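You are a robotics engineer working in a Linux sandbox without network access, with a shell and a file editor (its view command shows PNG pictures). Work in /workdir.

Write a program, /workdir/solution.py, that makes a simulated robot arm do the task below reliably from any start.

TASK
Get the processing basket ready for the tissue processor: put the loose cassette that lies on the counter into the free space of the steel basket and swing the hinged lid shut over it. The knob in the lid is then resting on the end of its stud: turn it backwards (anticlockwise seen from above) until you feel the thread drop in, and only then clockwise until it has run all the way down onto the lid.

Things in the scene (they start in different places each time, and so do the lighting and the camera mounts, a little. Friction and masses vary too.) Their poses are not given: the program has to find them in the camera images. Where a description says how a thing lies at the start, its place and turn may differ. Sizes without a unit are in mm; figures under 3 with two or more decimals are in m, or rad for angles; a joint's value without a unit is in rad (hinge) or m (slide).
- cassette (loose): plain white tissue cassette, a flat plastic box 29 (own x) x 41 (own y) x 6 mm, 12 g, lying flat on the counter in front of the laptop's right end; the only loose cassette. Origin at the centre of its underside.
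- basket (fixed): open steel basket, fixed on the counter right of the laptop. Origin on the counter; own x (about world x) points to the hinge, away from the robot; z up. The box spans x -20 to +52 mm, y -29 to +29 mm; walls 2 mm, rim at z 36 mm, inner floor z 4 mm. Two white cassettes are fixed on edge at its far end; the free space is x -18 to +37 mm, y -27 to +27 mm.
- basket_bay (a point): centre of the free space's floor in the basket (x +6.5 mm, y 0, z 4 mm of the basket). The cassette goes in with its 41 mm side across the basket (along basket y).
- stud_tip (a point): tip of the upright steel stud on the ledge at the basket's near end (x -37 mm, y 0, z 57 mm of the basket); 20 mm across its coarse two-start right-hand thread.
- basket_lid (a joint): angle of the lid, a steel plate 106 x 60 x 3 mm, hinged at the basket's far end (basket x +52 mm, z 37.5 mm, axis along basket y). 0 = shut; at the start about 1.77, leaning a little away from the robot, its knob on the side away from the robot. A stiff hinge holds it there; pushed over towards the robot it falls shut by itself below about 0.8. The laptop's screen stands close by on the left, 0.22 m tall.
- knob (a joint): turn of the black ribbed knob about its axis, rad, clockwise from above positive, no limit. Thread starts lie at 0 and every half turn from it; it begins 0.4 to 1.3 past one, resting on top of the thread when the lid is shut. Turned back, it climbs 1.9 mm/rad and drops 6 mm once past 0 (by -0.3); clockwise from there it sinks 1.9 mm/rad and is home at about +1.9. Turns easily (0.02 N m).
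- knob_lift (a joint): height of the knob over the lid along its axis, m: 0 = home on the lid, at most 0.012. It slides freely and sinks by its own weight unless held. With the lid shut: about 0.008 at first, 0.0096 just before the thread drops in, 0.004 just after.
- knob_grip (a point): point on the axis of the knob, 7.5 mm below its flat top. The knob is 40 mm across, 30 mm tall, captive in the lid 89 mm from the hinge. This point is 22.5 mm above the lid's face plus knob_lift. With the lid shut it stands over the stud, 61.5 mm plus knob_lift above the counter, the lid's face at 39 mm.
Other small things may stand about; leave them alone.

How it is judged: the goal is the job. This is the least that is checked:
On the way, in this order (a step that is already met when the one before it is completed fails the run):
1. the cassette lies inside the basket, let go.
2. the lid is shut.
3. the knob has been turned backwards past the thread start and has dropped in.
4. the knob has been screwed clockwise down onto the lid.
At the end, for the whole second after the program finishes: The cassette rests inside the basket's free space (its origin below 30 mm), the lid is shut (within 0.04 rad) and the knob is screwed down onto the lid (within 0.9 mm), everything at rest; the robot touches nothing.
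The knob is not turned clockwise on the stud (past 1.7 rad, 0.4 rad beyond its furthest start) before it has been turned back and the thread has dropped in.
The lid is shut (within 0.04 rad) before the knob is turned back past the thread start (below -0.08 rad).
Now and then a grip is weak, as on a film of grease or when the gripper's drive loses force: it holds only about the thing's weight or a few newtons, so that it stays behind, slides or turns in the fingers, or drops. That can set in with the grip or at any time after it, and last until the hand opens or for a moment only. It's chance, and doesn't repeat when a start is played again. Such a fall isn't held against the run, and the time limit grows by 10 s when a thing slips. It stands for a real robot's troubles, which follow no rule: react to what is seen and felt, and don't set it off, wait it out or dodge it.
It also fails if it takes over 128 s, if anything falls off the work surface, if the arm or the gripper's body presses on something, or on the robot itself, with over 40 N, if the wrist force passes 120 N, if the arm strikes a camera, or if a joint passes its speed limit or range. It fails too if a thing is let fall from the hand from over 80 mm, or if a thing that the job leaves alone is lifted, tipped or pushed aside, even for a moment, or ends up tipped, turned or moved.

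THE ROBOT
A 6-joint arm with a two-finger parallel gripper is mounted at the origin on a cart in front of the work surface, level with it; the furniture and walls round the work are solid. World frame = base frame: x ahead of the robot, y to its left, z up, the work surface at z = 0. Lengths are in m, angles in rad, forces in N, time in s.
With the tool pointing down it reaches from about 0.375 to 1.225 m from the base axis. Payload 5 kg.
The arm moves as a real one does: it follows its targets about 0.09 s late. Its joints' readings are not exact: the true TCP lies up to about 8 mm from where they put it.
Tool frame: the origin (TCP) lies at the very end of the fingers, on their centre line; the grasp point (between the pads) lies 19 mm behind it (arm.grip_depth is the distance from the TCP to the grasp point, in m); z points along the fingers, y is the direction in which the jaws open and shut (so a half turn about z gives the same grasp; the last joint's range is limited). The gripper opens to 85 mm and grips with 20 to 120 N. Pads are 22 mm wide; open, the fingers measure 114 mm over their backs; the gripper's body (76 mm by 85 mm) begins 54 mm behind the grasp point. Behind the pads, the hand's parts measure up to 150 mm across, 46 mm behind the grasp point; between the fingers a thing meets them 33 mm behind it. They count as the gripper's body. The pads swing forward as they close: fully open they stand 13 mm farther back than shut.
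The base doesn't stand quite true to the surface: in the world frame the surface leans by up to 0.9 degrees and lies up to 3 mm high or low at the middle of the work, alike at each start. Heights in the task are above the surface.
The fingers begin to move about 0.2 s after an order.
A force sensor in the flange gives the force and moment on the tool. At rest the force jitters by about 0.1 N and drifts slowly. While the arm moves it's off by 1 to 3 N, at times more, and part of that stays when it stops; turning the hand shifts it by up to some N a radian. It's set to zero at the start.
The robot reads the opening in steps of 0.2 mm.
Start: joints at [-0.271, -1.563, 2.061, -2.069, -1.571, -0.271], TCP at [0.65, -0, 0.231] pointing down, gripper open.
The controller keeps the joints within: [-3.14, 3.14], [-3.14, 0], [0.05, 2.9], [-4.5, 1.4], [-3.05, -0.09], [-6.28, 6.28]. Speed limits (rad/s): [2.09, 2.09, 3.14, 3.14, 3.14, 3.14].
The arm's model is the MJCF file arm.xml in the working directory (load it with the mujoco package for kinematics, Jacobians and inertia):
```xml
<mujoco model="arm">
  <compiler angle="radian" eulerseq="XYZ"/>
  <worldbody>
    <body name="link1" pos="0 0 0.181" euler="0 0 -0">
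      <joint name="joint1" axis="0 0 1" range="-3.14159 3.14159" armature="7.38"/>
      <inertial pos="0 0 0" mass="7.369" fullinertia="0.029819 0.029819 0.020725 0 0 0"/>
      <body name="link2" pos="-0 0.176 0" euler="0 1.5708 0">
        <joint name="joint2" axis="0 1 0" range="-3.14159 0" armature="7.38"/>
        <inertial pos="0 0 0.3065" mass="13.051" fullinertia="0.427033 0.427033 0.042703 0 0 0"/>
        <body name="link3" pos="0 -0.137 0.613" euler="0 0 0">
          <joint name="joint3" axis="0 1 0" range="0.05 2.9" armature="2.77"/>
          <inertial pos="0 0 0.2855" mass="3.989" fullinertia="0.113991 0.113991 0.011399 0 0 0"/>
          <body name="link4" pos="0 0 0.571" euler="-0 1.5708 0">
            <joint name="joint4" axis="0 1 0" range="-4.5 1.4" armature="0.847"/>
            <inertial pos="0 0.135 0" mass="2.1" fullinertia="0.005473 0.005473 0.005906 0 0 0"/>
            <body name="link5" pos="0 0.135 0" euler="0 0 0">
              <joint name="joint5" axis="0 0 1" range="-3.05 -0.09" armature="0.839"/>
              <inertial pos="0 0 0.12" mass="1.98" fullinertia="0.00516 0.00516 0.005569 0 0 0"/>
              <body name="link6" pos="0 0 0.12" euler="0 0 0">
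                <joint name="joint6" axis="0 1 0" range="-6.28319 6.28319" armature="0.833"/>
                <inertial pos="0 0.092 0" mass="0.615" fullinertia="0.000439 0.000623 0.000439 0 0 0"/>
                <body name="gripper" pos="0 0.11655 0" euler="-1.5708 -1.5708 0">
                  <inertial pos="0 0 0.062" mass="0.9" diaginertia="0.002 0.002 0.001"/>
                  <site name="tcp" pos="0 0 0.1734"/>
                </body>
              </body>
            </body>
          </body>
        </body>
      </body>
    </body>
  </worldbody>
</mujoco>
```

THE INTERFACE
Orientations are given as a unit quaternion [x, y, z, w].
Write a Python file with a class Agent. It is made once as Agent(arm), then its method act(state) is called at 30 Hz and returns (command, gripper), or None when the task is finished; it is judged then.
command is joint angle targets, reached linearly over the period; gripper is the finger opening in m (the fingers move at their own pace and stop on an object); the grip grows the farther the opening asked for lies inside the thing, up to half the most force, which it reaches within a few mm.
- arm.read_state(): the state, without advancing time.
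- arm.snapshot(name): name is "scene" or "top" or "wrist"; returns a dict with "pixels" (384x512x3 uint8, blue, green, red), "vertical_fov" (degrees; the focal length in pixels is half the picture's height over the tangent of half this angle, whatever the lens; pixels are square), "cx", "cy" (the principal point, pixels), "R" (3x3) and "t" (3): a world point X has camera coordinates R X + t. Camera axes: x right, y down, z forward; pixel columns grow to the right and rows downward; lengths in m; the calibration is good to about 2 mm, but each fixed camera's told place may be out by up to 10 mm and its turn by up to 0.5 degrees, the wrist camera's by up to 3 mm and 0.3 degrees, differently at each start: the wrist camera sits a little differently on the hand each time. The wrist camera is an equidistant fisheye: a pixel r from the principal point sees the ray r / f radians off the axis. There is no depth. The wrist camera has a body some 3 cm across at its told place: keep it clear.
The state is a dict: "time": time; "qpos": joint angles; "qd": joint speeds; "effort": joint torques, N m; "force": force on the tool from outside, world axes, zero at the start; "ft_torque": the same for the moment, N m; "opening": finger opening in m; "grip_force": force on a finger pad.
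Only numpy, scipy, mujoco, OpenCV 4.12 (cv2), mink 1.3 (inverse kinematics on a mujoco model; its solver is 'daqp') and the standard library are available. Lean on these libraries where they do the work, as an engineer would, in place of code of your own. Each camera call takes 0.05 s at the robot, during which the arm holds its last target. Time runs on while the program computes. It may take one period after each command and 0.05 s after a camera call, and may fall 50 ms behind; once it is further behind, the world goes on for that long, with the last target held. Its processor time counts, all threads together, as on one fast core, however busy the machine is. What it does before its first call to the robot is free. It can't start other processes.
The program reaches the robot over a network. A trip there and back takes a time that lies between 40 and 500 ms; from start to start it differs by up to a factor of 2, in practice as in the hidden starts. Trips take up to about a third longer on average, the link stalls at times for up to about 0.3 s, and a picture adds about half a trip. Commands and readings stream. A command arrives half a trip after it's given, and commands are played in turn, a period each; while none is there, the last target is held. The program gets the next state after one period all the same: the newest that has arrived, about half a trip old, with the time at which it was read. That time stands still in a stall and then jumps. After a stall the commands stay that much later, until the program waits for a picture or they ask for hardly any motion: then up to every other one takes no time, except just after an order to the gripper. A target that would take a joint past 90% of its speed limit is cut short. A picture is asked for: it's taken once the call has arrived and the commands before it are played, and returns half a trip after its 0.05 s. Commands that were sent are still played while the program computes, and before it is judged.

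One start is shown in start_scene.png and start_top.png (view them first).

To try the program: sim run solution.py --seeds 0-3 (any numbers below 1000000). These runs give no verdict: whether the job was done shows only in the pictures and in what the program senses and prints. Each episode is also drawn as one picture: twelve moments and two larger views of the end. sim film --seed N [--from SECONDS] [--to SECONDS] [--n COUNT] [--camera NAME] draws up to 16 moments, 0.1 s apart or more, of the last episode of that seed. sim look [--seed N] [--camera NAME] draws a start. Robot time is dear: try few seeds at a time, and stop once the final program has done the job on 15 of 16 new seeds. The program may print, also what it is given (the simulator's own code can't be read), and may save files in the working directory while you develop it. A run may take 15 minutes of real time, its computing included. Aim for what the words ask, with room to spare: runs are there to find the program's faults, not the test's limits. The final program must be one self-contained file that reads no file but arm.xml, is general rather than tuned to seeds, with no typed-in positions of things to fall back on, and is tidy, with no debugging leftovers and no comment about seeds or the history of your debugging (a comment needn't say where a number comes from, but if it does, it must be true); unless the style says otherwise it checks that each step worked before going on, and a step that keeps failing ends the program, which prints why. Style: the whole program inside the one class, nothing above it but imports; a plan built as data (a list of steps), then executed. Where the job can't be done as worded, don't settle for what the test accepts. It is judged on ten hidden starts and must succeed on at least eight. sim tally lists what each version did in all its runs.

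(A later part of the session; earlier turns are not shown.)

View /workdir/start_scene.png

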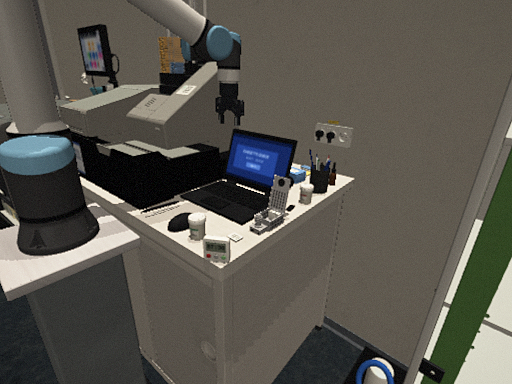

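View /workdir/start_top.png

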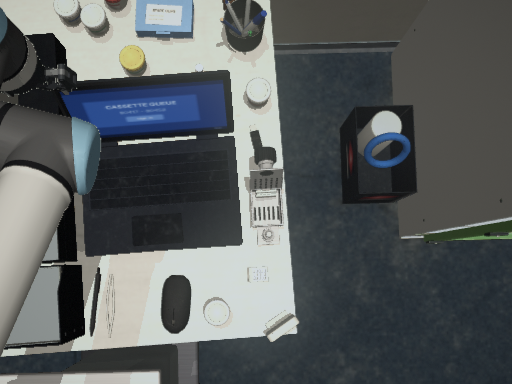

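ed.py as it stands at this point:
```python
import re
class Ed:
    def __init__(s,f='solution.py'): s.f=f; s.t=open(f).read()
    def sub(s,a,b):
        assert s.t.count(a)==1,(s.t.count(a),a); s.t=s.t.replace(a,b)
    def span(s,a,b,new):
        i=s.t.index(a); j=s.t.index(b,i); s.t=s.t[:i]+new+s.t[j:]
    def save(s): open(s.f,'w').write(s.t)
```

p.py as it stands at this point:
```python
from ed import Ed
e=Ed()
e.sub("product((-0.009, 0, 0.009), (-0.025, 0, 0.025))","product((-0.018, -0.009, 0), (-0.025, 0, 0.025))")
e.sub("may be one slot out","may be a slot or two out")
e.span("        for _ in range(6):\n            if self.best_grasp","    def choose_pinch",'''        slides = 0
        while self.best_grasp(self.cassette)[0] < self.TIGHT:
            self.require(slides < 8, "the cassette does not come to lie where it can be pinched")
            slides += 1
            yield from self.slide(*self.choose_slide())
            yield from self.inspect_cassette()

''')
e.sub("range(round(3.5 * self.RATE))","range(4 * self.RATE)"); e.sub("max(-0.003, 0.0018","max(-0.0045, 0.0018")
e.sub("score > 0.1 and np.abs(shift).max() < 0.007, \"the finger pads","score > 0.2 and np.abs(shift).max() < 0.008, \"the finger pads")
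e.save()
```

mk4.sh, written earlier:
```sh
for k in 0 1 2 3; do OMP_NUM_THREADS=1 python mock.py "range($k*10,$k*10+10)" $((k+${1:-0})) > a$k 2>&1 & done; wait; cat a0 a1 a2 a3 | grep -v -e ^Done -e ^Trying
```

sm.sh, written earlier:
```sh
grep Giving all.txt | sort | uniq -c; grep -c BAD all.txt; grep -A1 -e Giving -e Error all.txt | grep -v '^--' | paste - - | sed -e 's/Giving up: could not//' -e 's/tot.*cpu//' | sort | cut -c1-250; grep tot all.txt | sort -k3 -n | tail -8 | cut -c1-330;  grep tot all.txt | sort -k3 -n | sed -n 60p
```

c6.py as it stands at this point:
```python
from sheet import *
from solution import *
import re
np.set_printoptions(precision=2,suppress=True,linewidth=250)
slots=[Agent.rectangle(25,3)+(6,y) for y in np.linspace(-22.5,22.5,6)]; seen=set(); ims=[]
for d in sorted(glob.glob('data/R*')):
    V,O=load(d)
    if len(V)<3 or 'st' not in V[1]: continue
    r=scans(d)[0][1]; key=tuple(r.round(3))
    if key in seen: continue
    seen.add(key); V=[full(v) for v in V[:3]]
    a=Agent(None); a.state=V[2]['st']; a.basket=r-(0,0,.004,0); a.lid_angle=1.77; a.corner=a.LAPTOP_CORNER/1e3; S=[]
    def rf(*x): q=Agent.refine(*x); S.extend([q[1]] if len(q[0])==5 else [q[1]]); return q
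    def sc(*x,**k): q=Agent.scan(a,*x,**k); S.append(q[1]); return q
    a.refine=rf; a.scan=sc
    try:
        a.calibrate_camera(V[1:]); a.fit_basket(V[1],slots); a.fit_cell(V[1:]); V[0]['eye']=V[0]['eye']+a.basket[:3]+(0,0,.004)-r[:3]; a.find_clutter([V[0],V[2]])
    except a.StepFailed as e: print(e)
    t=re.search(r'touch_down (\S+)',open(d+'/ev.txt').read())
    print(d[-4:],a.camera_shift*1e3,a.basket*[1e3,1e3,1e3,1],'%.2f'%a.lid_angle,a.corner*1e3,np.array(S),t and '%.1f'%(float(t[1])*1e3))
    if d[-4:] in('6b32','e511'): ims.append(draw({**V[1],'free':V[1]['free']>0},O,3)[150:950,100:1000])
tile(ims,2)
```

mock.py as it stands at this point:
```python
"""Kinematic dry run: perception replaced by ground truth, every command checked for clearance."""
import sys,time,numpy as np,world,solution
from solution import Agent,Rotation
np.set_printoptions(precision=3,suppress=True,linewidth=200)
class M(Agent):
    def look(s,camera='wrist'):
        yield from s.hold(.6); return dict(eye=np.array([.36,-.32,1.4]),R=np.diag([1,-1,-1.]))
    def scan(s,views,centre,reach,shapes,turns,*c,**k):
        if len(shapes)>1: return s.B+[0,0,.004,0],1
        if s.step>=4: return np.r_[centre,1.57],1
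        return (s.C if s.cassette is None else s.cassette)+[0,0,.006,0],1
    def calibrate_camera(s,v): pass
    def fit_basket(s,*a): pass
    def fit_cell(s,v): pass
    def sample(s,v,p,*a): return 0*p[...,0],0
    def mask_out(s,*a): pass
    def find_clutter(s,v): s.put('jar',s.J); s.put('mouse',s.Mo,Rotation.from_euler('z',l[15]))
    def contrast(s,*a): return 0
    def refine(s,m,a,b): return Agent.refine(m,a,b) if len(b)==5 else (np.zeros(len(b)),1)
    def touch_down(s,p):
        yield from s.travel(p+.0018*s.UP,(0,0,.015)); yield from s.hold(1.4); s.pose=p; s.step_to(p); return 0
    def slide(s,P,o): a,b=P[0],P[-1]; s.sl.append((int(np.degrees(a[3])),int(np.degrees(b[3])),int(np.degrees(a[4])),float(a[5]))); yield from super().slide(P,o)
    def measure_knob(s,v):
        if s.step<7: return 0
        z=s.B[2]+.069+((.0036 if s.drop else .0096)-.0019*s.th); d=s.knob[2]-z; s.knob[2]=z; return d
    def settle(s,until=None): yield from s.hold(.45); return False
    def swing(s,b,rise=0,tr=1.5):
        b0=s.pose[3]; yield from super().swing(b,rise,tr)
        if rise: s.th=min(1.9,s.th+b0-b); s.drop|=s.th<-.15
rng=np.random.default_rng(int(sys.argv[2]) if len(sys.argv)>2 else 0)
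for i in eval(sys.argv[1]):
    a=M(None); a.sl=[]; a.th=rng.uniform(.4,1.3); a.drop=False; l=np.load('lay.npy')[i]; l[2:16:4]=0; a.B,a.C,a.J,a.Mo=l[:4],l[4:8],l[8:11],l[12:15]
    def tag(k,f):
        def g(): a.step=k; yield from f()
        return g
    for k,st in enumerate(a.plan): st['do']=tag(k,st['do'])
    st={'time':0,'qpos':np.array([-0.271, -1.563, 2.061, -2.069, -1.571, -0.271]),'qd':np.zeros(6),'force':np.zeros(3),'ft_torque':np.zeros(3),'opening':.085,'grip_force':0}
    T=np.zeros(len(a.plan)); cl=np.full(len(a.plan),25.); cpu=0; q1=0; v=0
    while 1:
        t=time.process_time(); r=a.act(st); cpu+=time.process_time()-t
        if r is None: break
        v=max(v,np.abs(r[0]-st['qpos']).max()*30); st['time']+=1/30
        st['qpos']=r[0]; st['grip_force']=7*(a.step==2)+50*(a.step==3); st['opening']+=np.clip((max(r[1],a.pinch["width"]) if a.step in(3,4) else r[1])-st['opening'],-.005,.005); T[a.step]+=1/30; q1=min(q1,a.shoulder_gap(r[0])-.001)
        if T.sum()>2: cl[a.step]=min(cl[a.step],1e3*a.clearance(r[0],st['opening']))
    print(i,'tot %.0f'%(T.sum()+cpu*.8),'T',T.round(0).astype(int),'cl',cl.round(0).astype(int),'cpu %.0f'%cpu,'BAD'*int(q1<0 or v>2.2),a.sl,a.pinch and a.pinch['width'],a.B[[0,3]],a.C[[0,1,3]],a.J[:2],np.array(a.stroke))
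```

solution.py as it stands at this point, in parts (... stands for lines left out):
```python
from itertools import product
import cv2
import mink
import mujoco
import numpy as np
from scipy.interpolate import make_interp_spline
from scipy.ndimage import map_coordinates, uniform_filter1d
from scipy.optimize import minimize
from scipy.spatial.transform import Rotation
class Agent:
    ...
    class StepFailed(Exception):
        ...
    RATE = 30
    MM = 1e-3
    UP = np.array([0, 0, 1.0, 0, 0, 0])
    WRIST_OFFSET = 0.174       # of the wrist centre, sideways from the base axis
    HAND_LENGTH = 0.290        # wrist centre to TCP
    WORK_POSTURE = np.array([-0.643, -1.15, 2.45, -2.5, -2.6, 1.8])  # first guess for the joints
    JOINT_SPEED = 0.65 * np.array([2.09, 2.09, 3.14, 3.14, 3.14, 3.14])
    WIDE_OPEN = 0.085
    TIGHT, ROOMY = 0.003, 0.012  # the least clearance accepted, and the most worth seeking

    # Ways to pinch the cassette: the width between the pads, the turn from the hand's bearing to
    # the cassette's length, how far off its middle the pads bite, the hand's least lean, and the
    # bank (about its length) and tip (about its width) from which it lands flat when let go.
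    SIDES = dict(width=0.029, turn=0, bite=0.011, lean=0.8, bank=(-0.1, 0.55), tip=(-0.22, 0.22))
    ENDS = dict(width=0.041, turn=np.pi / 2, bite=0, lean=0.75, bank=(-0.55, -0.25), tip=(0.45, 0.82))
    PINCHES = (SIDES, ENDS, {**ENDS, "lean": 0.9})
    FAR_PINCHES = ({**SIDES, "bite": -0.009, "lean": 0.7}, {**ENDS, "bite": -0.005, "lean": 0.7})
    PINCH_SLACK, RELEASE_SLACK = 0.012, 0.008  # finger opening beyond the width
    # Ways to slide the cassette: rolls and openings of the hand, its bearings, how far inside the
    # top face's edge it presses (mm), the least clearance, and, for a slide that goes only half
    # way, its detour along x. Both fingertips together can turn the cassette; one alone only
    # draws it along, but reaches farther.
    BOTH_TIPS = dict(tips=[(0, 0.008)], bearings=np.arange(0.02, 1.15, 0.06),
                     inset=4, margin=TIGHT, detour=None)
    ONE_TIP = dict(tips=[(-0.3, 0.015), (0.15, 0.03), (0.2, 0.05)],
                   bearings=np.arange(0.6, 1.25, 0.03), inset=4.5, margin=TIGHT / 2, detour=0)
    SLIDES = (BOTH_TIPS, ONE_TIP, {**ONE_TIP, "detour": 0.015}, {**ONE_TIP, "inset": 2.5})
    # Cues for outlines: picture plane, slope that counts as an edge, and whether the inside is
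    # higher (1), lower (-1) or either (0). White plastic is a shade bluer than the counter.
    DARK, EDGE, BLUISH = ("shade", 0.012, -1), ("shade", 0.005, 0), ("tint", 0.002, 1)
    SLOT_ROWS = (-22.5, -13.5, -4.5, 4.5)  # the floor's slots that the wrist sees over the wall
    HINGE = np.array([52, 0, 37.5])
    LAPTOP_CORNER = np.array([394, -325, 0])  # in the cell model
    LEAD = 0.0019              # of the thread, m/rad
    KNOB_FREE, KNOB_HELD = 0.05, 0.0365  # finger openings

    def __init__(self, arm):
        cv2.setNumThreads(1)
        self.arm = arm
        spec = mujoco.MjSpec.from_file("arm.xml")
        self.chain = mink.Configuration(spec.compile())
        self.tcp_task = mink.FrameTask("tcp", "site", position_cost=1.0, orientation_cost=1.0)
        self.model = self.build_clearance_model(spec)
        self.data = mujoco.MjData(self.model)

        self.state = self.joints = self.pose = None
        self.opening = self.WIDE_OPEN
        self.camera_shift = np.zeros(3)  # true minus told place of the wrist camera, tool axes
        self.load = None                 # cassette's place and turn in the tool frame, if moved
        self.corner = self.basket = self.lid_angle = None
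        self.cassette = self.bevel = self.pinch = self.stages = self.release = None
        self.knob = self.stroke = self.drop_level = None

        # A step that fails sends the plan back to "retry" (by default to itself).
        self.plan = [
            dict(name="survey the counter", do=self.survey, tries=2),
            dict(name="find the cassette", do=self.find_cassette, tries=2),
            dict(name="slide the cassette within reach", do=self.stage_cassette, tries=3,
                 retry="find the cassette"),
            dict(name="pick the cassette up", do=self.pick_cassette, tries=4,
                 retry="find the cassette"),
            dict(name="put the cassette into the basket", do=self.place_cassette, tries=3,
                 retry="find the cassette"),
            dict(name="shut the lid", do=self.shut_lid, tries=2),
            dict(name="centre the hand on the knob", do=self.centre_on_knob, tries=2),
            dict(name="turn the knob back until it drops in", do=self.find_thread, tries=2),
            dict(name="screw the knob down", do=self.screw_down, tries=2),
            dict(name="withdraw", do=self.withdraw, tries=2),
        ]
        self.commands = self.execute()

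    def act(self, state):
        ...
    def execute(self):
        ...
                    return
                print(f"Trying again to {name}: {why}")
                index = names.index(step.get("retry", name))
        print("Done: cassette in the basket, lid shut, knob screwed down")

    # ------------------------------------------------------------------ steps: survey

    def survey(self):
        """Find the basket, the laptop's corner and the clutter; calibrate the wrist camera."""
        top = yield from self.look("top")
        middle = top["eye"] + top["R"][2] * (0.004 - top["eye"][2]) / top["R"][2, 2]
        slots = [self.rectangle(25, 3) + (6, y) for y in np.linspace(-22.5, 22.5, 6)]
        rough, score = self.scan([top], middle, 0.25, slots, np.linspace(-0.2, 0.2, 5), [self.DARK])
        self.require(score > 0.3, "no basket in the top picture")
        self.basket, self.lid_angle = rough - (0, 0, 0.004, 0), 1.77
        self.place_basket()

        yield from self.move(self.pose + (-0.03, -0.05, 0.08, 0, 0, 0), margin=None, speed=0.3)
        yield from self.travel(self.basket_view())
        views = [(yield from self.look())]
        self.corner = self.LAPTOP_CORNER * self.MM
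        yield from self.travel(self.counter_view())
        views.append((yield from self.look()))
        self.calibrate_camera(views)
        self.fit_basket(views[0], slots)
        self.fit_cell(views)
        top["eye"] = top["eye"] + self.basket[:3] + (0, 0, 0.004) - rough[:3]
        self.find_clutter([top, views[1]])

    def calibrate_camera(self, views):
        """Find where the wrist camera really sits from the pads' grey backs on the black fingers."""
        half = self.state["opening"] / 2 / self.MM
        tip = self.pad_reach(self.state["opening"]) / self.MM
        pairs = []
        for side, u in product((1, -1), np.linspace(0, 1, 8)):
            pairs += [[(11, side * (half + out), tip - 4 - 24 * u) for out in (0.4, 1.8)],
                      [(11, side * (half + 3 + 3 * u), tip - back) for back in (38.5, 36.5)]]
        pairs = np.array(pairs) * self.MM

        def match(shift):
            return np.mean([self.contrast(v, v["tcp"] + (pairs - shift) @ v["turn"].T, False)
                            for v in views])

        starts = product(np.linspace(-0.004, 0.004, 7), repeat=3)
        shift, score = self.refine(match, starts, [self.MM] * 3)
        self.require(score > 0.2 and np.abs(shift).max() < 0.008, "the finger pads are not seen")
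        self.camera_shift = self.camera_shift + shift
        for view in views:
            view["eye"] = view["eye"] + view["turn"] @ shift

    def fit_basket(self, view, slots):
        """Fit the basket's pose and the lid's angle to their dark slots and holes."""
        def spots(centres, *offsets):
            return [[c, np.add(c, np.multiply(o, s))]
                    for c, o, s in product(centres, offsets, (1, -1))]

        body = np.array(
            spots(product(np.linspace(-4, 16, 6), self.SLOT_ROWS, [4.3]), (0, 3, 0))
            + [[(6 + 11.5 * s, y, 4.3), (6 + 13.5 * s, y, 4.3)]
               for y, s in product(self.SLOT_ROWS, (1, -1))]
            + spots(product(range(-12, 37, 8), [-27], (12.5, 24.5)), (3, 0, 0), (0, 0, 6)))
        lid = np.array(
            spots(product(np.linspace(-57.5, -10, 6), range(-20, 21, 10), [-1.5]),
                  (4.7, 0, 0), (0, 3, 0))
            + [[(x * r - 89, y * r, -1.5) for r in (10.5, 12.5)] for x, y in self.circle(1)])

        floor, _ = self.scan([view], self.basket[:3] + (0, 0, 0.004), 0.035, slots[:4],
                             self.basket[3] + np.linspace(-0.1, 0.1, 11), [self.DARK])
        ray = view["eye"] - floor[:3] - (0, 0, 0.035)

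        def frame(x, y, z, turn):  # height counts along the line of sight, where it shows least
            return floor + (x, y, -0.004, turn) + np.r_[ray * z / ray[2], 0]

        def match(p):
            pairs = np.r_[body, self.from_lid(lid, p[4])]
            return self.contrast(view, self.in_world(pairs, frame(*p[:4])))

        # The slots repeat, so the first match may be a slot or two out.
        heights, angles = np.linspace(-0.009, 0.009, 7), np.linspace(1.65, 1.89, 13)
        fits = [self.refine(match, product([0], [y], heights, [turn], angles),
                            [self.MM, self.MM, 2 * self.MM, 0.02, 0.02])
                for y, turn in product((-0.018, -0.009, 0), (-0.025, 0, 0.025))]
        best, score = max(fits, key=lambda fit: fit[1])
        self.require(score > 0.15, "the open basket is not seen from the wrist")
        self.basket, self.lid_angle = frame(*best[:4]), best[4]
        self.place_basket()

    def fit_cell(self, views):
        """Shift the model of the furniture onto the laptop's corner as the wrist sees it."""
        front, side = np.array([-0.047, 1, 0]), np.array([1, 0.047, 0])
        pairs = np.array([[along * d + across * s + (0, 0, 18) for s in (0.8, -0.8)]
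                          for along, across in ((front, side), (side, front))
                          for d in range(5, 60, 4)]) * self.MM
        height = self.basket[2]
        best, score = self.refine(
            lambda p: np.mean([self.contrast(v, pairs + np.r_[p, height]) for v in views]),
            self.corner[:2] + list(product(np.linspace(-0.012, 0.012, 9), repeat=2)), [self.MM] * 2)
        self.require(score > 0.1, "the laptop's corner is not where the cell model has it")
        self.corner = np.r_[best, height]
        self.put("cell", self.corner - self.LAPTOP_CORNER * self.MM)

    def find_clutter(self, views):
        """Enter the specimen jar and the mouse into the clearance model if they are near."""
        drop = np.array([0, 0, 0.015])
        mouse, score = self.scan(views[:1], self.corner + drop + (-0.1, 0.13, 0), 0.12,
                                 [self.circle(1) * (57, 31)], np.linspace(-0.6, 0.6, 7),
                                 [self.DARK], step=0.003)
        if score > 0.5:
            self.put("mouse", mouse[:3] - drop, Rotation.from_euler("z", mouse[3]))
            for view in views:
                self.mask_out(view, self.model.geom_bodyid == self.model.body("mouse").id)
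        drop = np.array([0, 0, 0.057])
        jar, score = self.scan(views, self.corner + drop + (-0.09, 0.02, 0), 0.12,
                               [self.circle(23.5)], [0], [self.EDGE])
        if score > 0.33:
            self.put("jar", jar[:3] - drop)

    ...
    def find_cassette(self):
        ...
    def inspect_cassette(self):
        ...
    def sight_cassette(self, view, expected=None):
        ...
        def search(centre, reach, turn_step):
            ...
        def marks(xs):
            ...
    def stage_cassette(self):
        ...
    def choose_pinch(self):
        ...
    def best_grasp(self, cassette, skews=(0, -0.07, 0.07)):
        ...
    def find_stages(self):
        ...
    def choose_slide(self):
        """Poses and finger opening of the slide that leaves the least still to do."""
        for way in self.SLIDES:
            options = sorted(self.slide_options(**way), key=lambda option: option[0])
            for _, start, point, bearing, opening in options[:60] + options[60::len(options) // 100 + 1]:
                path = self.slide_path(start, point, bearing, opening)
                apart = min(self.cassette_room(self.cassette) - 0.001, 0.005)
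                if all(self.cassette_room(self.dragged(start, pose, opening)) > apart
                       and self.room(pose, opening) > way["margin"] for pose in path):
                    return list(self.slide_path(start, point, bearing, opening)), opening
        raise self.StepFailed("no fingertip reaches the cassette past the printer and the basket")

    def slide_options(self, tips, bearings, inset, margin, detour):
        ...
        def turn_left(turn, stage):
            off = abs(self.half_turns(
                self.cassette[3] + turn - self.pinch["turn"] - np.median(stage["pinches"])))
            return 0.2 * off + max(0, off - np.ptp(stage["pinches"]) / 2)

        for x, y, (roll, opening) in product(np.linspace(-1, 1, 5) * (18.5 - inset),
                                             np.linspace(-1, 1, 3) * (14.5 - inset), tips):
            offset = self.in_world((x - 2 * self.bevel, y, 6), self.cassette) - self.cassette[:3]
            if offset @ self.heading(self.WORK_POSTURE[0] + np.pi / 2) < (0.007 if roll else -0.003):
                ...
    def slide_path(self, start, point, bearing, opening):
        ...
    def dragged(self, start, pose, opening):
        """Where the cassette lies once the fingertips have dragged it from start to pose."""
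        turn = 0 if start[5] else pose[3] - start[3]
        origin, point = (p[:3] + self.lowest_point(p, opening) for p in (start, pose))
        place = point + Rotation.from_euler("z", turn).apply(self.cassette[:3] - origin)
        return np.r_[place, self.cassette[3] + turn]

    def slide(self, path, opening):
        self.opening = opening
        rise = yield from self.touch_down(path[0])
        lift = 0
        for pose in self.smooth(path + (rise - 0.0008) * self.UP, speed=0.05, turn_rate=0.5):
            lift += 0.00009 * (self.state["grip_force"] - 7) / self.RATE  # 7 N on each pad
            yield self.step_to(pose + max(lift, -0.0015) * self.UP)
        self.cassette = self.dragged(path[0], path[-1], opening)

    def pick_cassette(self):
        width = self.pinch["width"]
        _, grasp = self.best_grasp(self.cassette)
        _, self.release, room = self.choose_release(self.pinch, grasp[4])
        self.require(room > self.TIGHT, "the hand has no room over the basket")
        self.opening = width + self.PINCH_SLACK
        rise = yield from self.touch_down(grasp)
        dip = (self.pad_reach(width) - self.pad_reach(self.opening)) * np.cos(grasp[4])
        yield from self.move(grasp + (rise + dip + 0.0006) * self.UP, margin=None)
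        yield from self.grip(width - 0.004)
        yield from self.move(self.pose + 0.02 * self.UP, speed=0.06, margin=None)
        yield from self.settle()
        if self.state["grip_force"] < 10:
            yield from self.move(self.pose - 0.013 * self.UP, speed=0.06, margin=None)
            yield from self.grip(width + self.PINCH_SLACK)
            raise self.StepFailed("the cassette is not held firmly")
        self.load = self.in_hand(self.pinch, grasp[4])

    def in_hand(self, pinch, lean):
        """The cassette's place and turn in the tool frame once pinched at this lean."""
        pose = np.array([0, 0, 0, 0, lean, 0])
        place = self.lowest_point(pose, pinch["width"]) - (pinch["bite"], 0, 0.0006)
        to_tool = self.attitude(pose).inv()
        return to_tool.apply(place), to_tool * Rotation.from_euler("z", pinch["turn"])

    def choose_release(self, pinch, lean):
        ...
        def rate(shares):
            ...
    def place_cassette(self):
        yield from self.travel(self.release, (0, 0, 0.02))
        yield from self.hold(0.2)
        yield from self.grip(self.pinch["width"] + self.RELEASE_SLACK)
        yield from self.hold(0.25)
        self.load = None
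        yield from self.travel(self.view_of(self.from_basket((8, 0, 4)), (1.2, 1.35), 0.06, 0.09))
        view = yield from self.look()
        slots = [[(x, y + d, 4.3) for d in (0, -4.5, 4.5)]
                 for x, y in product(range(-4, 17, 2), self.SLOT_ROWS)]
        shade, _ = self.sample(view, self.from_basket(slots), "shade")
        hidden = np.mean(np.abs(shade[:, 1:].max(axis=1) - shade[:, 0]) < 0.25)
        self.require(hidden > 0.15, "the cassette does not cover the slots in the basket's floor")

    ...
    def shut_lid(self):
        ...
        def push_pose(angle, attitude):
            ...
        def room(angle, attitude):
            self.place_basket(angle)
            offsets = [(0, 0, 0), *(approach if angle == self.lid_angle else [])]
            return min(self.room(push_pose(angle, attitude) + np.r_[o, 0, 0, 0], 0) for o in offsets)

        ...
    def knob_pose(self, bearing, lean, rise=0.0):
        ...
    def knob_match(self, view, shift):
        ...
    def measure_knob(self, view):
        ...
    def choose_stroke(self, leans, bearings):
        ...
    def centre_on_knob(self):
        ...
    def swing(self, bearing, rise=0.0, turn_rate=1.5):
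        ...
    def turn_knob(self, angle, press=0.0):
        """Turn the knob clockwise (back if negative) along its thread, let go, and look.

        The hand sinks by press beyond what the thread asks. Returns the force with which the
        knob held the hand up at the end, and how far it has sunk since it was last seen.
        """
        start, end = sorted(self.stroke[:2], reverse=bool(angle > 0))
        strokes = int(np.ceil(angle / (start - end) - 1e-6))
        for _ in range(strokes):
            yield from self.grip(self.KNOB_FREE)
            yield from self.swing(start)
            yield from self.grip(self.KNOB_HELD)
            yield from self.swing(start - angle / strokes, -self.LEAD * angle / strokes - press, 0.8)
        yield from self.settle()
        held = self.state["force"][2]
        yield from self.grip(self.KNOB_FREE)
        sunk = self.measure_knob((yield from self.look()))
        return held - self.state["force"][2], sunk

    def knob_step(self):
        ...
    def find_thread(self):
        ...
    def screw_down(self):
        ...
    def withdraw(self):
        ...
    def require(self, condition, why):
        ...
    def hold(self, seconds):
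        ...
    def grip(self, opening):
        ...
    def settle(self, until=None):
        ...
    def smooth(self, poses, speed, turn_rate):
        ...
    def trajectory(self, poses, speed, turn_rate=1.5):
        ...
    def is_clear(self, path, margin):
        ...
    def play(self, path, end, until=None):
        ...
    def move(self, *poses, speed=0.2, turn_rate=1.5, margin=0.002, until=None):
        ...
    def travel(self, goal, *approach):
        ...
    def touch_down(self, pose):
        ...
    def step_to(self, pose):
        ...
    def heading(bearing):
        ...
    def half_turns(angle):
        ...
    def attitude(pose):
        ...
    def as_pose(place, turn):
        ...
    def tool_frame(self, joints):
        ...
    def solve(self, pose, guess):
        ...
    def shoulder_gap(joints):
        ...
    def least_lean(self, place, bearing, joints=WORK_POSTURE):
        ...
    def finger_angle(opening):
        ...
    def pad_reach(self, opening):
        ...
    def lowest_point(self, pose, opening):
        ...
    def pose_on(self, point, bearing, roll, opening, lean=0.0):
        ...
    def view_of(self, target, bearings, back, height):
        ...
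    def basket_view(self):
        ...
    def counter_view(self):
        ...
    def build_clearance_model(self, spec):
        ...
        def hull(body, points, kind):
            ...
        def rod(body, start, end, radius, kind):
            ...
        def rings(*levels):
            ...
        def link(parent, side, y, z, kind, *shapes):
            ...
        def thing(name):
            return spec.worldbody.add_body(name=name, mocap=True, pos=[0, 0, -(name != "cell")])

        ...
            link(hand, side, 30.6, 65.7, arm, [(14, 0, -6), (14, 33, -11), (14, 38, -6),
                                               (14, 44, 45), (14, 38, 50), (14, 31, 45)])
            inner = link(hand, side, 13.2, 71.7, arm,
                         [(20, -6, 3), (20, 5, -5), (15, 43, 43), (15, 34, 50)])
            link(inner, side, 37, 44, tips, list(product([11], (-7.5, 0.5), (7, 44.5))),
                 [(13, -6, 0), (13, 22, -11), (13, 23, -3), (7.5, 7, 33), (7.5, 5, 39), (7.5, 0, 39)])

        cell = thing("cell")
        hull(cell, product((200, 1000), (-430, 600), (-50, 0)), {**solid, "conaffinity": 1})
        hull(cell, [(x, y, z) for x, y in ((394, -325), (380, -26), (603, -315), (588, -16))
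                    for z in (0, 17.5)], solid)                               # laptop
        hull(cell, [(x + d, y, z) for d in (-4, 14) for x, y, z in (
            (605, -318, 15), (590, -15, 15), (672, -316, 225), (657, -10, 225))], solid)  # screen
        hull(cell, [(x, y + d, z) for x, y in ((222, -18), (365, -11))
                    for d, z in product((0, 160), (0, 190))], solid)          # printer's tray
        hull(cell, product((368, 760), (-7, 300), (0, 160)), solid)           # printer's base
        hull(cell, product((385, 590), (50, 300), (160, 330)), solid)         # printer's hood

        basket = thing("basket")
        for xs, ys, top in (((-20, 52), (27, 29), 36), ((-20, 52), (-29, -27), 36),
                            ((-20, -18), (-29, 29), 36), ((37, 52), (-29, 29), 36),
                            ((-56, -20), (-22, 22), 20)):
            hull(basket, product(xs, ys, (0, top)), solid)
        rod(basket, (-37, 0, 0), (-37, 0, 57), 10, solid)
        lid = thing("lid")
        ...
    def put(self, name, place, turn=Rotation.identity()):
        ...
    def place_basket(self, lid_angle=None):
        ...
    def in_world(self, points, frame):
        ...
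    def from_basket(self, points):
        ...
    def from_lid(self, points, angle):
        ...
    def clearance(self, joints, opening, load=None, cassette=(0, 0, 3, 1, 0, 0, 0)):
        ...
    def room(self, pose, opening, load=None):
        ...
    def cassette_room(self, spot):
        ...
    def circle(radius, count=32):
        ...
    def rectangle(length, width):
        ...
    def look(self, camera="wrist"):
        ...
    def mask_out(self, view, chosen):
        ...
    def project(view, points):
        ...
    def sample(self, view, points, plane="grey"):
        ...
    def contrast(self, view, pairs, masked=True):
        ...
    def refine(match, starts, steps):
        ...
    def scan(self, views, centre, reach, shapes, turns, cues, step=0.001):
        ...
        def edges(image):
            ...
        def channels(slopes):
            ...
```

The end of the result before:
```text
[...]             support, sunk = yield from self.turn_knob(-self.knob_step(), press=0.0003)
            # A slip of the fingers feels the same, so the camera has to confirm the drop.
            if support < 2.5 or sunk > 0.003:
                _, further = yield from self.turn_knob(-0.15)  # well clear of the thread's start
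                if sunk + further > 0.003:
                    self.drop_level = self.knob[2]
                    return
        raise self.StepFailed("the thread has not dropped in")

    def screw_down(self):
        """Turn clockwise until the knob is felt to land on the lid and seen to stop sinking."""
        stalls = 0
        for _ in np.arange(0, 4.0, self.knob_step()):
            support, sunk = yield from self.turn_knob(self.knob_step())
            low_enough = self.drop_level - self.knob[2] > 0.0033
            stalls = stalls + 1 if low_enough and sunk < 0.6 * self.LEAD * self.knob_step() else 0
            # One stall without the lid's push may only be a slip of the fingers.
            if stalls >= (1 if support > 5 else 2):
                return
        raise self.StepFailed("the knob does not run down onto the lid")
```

```bash
cd /workdir && cat > p.py <<'E'
from ed import Ed
e=Ed()
e.span("    def survey(self)","    def calibrate_camera",'''    def survey(self):
        """Find the basket and the laptop's near right corner roughly in the top picture."""
        def middle(height):
            return top["eye"] + top["R"][2] * (height - top["eye"][2]) / top["R"][2, 2]

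        top = self.top_view = yield from self.look("top")
        floor, score = self.scan([top], middle(0.004), 0.25, self.floor_slots(),
                                 np.linspace(-0.2, 0.2, 5), [self.DARK])
        self.require(score > 0.4, "the basket is not in the top picture")
        self.basket, self.lid_angle = floor - (0, 0, 0.004, 0), 1.77
        corner, score = self.scan([top], middle(0.018), 0.12, [self.LAPTOP], [0], [self.DARK],
                                  step=0.002)
        self.require(score > 0.2, "the laptop is not in the top picture")
        self.corner = corner[:3] - (0, 0, 0.018)
        self.place_basket()
        self.put("cell", self.corner)

    def clear_screen(self):
        """Lift the hand away from the laptop's screen, over whose corner it starts."""
        yield from self.move(self.pose + (-0.03, -0.05, 0.08, 0, 0, 0), margin=None, speed=0.3)

    def measure_cell(self):
        """Calibrate the wrist camera, and measure the basket, the laptop and the clutter."""
        rough = self.basket[:3]
        views = []
        for pose in (self.basket_view(), self.counter_view()):
            yield from self.travel(pose)
            views.append((yield from self.look()))
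        self.calibrate_camera(views)
        self.fit_basket(views[0])
        self.fit_cell(views)
        self.top_view["eye"] += self.basket[:3] - rough
        self.find_clutter([self.top_view, views[1]])

    def floor_slots(self):
        return [self.rectangle(25, 3) + (6, y) for y in np.linspace(-22.5, 22.5, 6)]

''')
e.sub('''            dict(name="survey the counter", do=self.survey, tries=2),
''','''            dict(name="survey the counter", do=self.survey, tries=2),
            dict(name="clear the laptop's screen", do=self.clear_screen, tries=1),
            dict(name="measure the basket and its surroundings", do=self.measure_cell, tries=2),
''')
e.sub("        self.corner = self.basket = self.lid_angle = None\n        self.cassette = self.bevel = self.pinch = self.stages = self.release = None\n        self.knob = self.stroke = self.drop_level = None\n",
'''        self.top_view = None
        self.corner = None               # the laptop's near right corner, on the counter
        self.basket = self.lid_angle = None
        self.cassette = None             # x, y, z and the heading of its length
        self.bevel = None                # which of its ends is bevelled, from -1 to 1
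        self.pinch = self.stages = self.release = None
        self.knob = None                 # middle of its top
        self.stroke = self.drop_level = None
''')
e.sub("tool frame, if moved","tool frame, while held")
e.sub("def fit_basket(self, view, slots)","def fit_basket(self, view)")
e.sub('''0.035, slots[:4],''','''0.035, self.floor_slots()[:4],''')
e.sub("    LAPTOP_CORNER = np.array([394, -325, 0])  # in the cell model\n","    LAPTOP = np.array([(0, 0), (209, 10), (194, 309), (-14, 299)])  # outline of its base\n")
e.sub('self.put("cell", self.corner - self.LAPTOP_CORNER * self.MM)','self.put("cell", self.corner)')
e.sub("self.corner[:2] + list(product(np.linspace(-0.012, 0.012, 9), repeat=2)), [self.MM] * 2)","self.corner[:2] + list(product(np.linspace(-0.03, 0.03, 25), repeat=2)), [self.MM] * 2)")
e.sub('''score > 0.1, "the laptop's corner is not where the cell model has it"''','''score > 0.15, "the laptop's corner is not seen from the wrist"''')
e.span('        cell = thing("cell")','        basket = thing("basket")','''        cell = thing("cell")  # the fixed furniture, from the laptop's corner
        hull(cell, product((-200, 600), (-105, 900), (-50, 0)), {**solid, "conaffinity": 1})
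        hull(cell, [(x, y, z) for x, y in self.LAPTOP for z in (0, 17.5)], solid)
        hull(cell, [(x + d, y, z) for d in (-4, 14) for x, y, z in (
            (211, 7, 15), (196, 310, 15), (278, 9, 225), (263, 315, 225))], solid)  # its screen
        hull(cell, [(x, y + d, z) for x, y in ((-172, 307), (-29, 314))
                    for d, z in product((0, 160), (0, 190))], solid)   # printer's tray
        hull(cell, product((-26, 366), (318, 625), (0, 160)), solid)   # printer's base
        hull(cell, product((-9, 196), (375, 625), (160, 330)), solid)  # printer's hood

''')
e.sub('pos=[0, 0, -(name != "cell")])','pos=[0, 0, -2])  # until seen')
e.sub('''    ENDS = dict(width=0.041, turn=np.pi / 2, bite=0, lean=0.75, bank=(-0.55, -0.25), tip=(0.45, 0.82))''','''    ENDS = dict(width=0.041, turn=np.pi / 2, bite=0, lean=0.75,
                bank=(-0.55, -0.25), tip=(0.45, 0.82))''')
e.sub("from the pads' grey backs on the black fingers.","from the edges of the pads' grey backs.")
e.sub('''            for _, start, point, bearing, opening in options[:60] + options[60::len(options) // 100 + 1]:
                path = self.slide_path(start, point, bearing, opening)
                apart = min(self.cassette_room(self.cassette) - 0.001, 0.005)
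''','''            shortlist = options[:60] + options[60::len(options) // 100 + 1]
            for _, start, point, bearing, opening in shortlist:
                path = self.slide_path(start, point, bearing, opening)
''')
e.sub("        for way in self.SLIDES:","        apart = min(self.cassette_room(self.cassette) - 0.001, 0.005)\n        for way in self.SLIDES:")
e.sub('''            if offset @ self.heading(self.WORK_POSTURE[0] + np.pi / 2) < (0.007 if roll else -0.003):''','''            nearer = offset @ self.heading(self.WORK_POSTURE[0] + np.pi / 2)
            if nearer < (0.007 if roll else -0.003):''')
e.sub('''    def slide(self, path, opening):
''','''    def slide(self, path, opening):
        """Press on the cassette and drag it along the path, with up to 7 N on a pad."""
''')
e.sub("  # 7 N on each pad","")
e.sub('''    def pick_cassette(self):
''','''    def pick_cassette(self):
        """Feel for the counter with a pad on either side of the cassette, pinch it and lift."""
''')
e.sub('''            yield from self.move(self.pose - 0.013 * self.UP, speed=0.06, margin=None)
            yield from self.grip(width + self.PINCH_SLACK)
''','''            yield from self.put_back()
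''')
e.sub('''    def in_hand(''','''    def put_back(self):
        yield from self.move(self.pose - 0.013 * self.UP, speed=0.06, margin=None)
        yield from self.grip(self.pinch["width"] + self.PINCH_SLACK)

    def in_hand(''')
e.sub('''        yield from self.travel(self.release, (0, 0, 0.02))
''','''        """Let the cassette go in the basket's mouth, and look that it lies on the floor."""
        try:
            yield from self.travel(self.release, (0, 0, 0.02))
        except self.StepFailed:
            yield from self.put_back()
            raise
''')
e.sub('''            return min(self.room(push_pose(angle, attitude) + np.r_[o, 0, 0, 0], 0) for o in offsets)''','''            pose = push_pose(angle, attitude)
            return min(self.room(pose + np.r_[offset, 0, 0, 0], 0) for offset in offsets)''')
e.sub('''            yield from self.swing(start - angle / strokes, -self.LEAD * angle / strokes - press, 0.8)''','''            yield from self.swing(start - part, -self.LEAD * part - press, turn_rate=0.8)''')
e.sub("        for _ in range(strokes):","        for part in [angle / strokes] * strokes:")
e.save()
e=Ed('c6.py'); e.span("    a=Agent(None)","    def rf","    a=Agent(None); a.state=V[2]['st']; S=[]\n    def lk(c): return V[0]; yield\n    a.look=lk\n")
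e.sub("        a.calibrate_camera","        list(a.survey()); print(a.corner*1e3,end=''); a.calibrate_camera"); e.sub("V[1],slots","V[1]"); e.sub("S.extend([q[1]] if","S.extend([] if"); e.save()
E
python p.py; python c6.py; awk 'length>100{print FNR": "$0}' solution.py
```

```text
[ 390.03 -332.73    0.  ]5492 [-0.09 -1.24  3.72] [ 439.06 -381.74    3.11    0.01] 1.72 [ 392.66 -328.86    3.11] [0.92 0.83 0.76 0.96 0.65 0.98 0.84] None
[ 400.24 -321.48    0.  ]5495 [ 2.43 -1.42  2.21] [ 450.97 -381.39    2.64   -0.09] 1.78 [ 391.34 -329.03    2.64] [0.97 0.85 0.56 0.95 0.37 0.96 0.85] None
[ 382.55 -323.26    0.  ]5542 [-0.4  -1.15  0.13] [ 500.86 -378.37    3.83   -0.08] 1.77 [ 392.66 -327.98    3.83] [0.96 0.86 0.72 0.99 0.54 0.92 0.71] None
[ 393.13 -328.5     0.  ]6296 [ 0.18 -0.25  2.97] [ 477.89 -374.37    2.98   -0.06] 1.74 [ 392.68 -327.79    2.98] [0.88 0.7  0.79 0.99 0.63 0.97 0.59] None
[ 390.42 -326.31    0.  ]6368 [-1.73 -1.84  0.91] [ 490.52 -376.32    3.25   -0.05] 1.72 [ 392.79 -328.29    3.25] [0.92 0.74 0.81 0.99 0.6  0.96 0.55] None
[ 390.82 -329.15    0.  ]7480 [ 0.94 -0.03  3.15] [ 415.83 -382.39    3.16    0.04] 1.80 [ 391.72 -328.89    3.16] [0.93 0.73 0.76 0.98 0.72 0.89 0.75] None
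[ 402.36 -320.56    0.  ]5600 [ 0.15 -2.27  3.29] [ 495.   -381.81    3.09    0.05] 1.79 [ 391.07 -328.98    3.09] [0.93 0.87 0.69 0.98 0.47 0.9  0.74] None
[ 391.8  -324.66    0.  ]7146 [1.85 0.76 1.33] [ 501.94 -381.99    3.38   -0.07] 1.77 [ 391.7  -328.51    3.38] [0.92 0.73 0.81 0.99 0.52 0.98 0.81] None
[ 378.6  -326.86    0.  ]8160 [ 2.47 -1.88  1.87] [ 441.09 -379.07    2.86   -0.1 ] 1.73 [ 391.74 -328.56    2.86] [0.96 0.88 0.61 0.96 0.72 0.94 0.81] None
[ 391.85 -318.39    0.  ]4146 [-0.08 -2.58  1.36] [ 469.41 -378.23    3.37    0.07] 1.77 [ 393.15 -328.21    3.37] [0.91 0.82 0.76 0.97 0.6  0.96 0.61] None
[ 380.46 -318.23    0.  ]994a [ 2.46 -0.52  3.32] [ 405.37 -383.49    3.17    0.03] 1.79 [ 391.47 -328.71    3.17] [0.94 0.9  0.77 0.95 0.69 0.94 0.83] -1.1
[ 396.31 -331.28    0.  ]5d3f [-2.34  0.73  1.62] [ 393.46 -383.39    2.69    0.03] 1.78 [ 391.3  -329.63    2.69] [0.91 0.71 0.79 0.96 0.67 0.96 0.8 ] -0.9
[ 381.17 -327.66    0.  ]aa17 [1.37 0.74 2.98] [ 444.41 -384.57    3.63   -0.03] 1.71 [ 392.38 -329.3     3.63] [0.97 0.76 0.64 0.98 0.63 0.95 0.69] -1.5
[ 400.16 -319.21    0.  ]1bae [ 0.3  -2.48  3.72] [ 496.06 -373.87    3.77   -0.05] 1.72 [ 391.08 -328.44    3.77] [0.92 0.87 0.78 0.98 0.51 0.97 0.82] -1.2
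[ 386.42 -332.85    0.  ]11d6 [-0.38 -0.31  1.38] [ 479.37 -377.52    3.53   -0.06] 1.77 [ 392.73 -328.73    3.53] [0.91 0.87 0.81 0.98 0.63 0.98 0.83] -1.0
[ 390.94 -317.92    0.  ]cfe7 [ 0.58 -0.46  1.31] [ 503.4  -378.74    3.29    0.  ] 1.78 [ 392.23 -327.9     3.29] [0.88 0.76 0.79 0.97 0.55 0.93 0.56] -0.3
[ 381.97 -324.74    0.  ]31a9 [ 0.85 -0.36  3.31] [ 477.42 -383.38    2.85   -0.03] 1.75 [ 392.54 -329.23    2.85] [0.96 0.8  0.84 0.97 0.56 0.96 0.27] -0.8
[ 379.34 -335.34    0.  ]e511 [ 0.17 -2.51  2.65] [ 464.66 -379.94    3.02    0.07] 1.74 [ 392.2  -329.63    3.02] [0.94 0.76 0.68 0.96 0.37 0.95 0.74] -1.3
[ 394.82 -325.69    0.  ]6b32 [-1.5  -0.97  4.65] [ 482.28 -379.62    2.65   -0.04] 1.75 [ 392.69 -328.65    2.65] [0.95 0.87 0.75 0.98 0.55 0.95 0.8 ] None
[ 386.84 -323.39    0.  ]6aea [-0.12 -0.05  1.17] [ 499.59 -374.12    3.63   -0.07] 1.76 [ 392.39 -327.78    3.63] [0.94 0.85 0.76 0.98 0.51 0.96 0.76] -1.4
677:         dense = make_interp_spline(ticks, poses, k=1)(np.arange(-5, ticks[-1] + 6).clip(0, ticks[-1]))
728:         for margin, lift in product((np.clip(near, 0.002, 0.008), 0.002), (0.015, 0.035, 0.06, 0.1)):
849:         """Add the outlines of the arm, the hand, the furniture and the things to the arm's model."""
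889:                  [(13, -6, 0), (13, 22, -11), (13, 23, -3), (7.5, 7, 33), (7.5, 5, 39), (7.5, 0, 39)])
925:         self.put("lid", self.from_basket(self.HINGE), Rotation.from_euler("ZY", [self.basket[3], angle]))
1065:             kernel = channels(slope if sign else slope ** 2 / (np.abs(slope) + 1e-9) for *_, sign in cues)
```

```bash
cd /workdir && cat > p.py <<'E'
from ed import Ed
e=Ed()
e.sub("drop + (-0.09, 0.02, 0), 0.12,","drop + (-0.09, 0.06, 0), 0.16,")
e.sub('''        dense = make_interp_spline(ticks, poses, k=1)(np.arange(-5, ticks[-1] + 6).clip(0, ticks[-1]))''','''        padded = np.arange(-5, ticks[-1] + 6).clip(0, ticks[-1])
        dense = make_interp_spline(ticks, poses, k=1)(padded)''')
e.sub('''        for margin, lift in product((np.clip(near, 0.002, 0.008), 0.002), (0.015, 0.035, 0.06, 0.1)):''','''        margins = (np.clip(near, 0.002, 0.008), 0.002)
        for margin, lift in product(margins, (0.015, 0.035, 0.06, 0.1)):''')
e.sub("Add the outlines of the arm, the hand, the furniture and the things to the arm's model.","Add outlines of the arm, the hand, the furniture and the things to the arm's model.")
e.sub("(13, 23, -3), (7.5, 7, 33), (7.5","(13, 23, -3),\n                  (7.5, 7, 33), (7.5")
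e.sub('''self.from_basket(self.HINGE), Rotation''','''self.from_basket(self.HINGE),
                 Rotation''')
e.sub("+ 1e-9) for *_, sign in cues)","+ 1e-9)\n                              for *_, sign in cues)")
e.save()
e=Ed('mock.py'); e.sub("st['do']=tag(k,","st['do']=tag(max(k-2,0),"); e.sub("        if s.step>=4: return np.r_[centre,1.57],1","        if s.step==0: return np.r_[.394,-.325,.018,0]+np.r_[rng.uniform(-.014,.014,2),0,0],1")
e.sub("def fit_cell(s,v): pass","def fit_cell(s,v): s.corner=np.array([.3923,-.3285,0]); s.put('cell',s.corner)"); e.save()
E
python p.py; python c6.py | awk '{print $(NF-3),$(NF-2),$(NF-1)}' | tr '\n' ';'; bash mk4.sh > all.txt; bash sm.sh
```

```text
0.65 0.98 0.84];0.37 0.96 0.85];0.54 0.92 0.71];0.63 0.97 0.59];0.6 0.96 0.55];0.72 0.89 0.75];0.47 0.9 0.74];0.52 0.98 0.81];0.72 0.94 0.81];0.6 0.96 0.61];0.69 0.94 0.83];0.96 0.8 ];0.63 0.95 0.69];0.51 0.97 0.82];0.63 0.98 0.83];0.55 0.93 0.56];0.96 0.5 ];0.37 0.95 0.74];0.95 0.8 ];0.51 0.96 0.76];      1 Giving up: could not slide the cassette within reach: no fingertip reaches the cassette past the printer and the basket
0
1  5  [] 0.041 [0.47 0.09] [ 0.354 -0.397  0.   ] [ 0.234 -0.243] None	TypeError: M.swing() got an unexpected keyword argument 'turn_rate'
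Traceback (most recent call last):	TypeError: M.swing() got an unexpected keyword argument 'turn_rate'
Traceback (most recent call last):	TypeError: M.swing() got an unexpected keyword argument 'turn_rate'
TypeError: M.swing() got an unexpected keyword argument 'turn_rate'	 slide the cassette within reach: no fingertip reaches the cassette past the printer and the basket
1 tot 17 T [5 7 0 0 0 0 0 0 0 0 0 0] cl [25 20 25 25 25 25 25 25 25 25 25 25] cpu 5  [] 0.041 [0.47 0.09] [ 0.354 -0.397  0.   ] [ 0.234 -0.243] None
```

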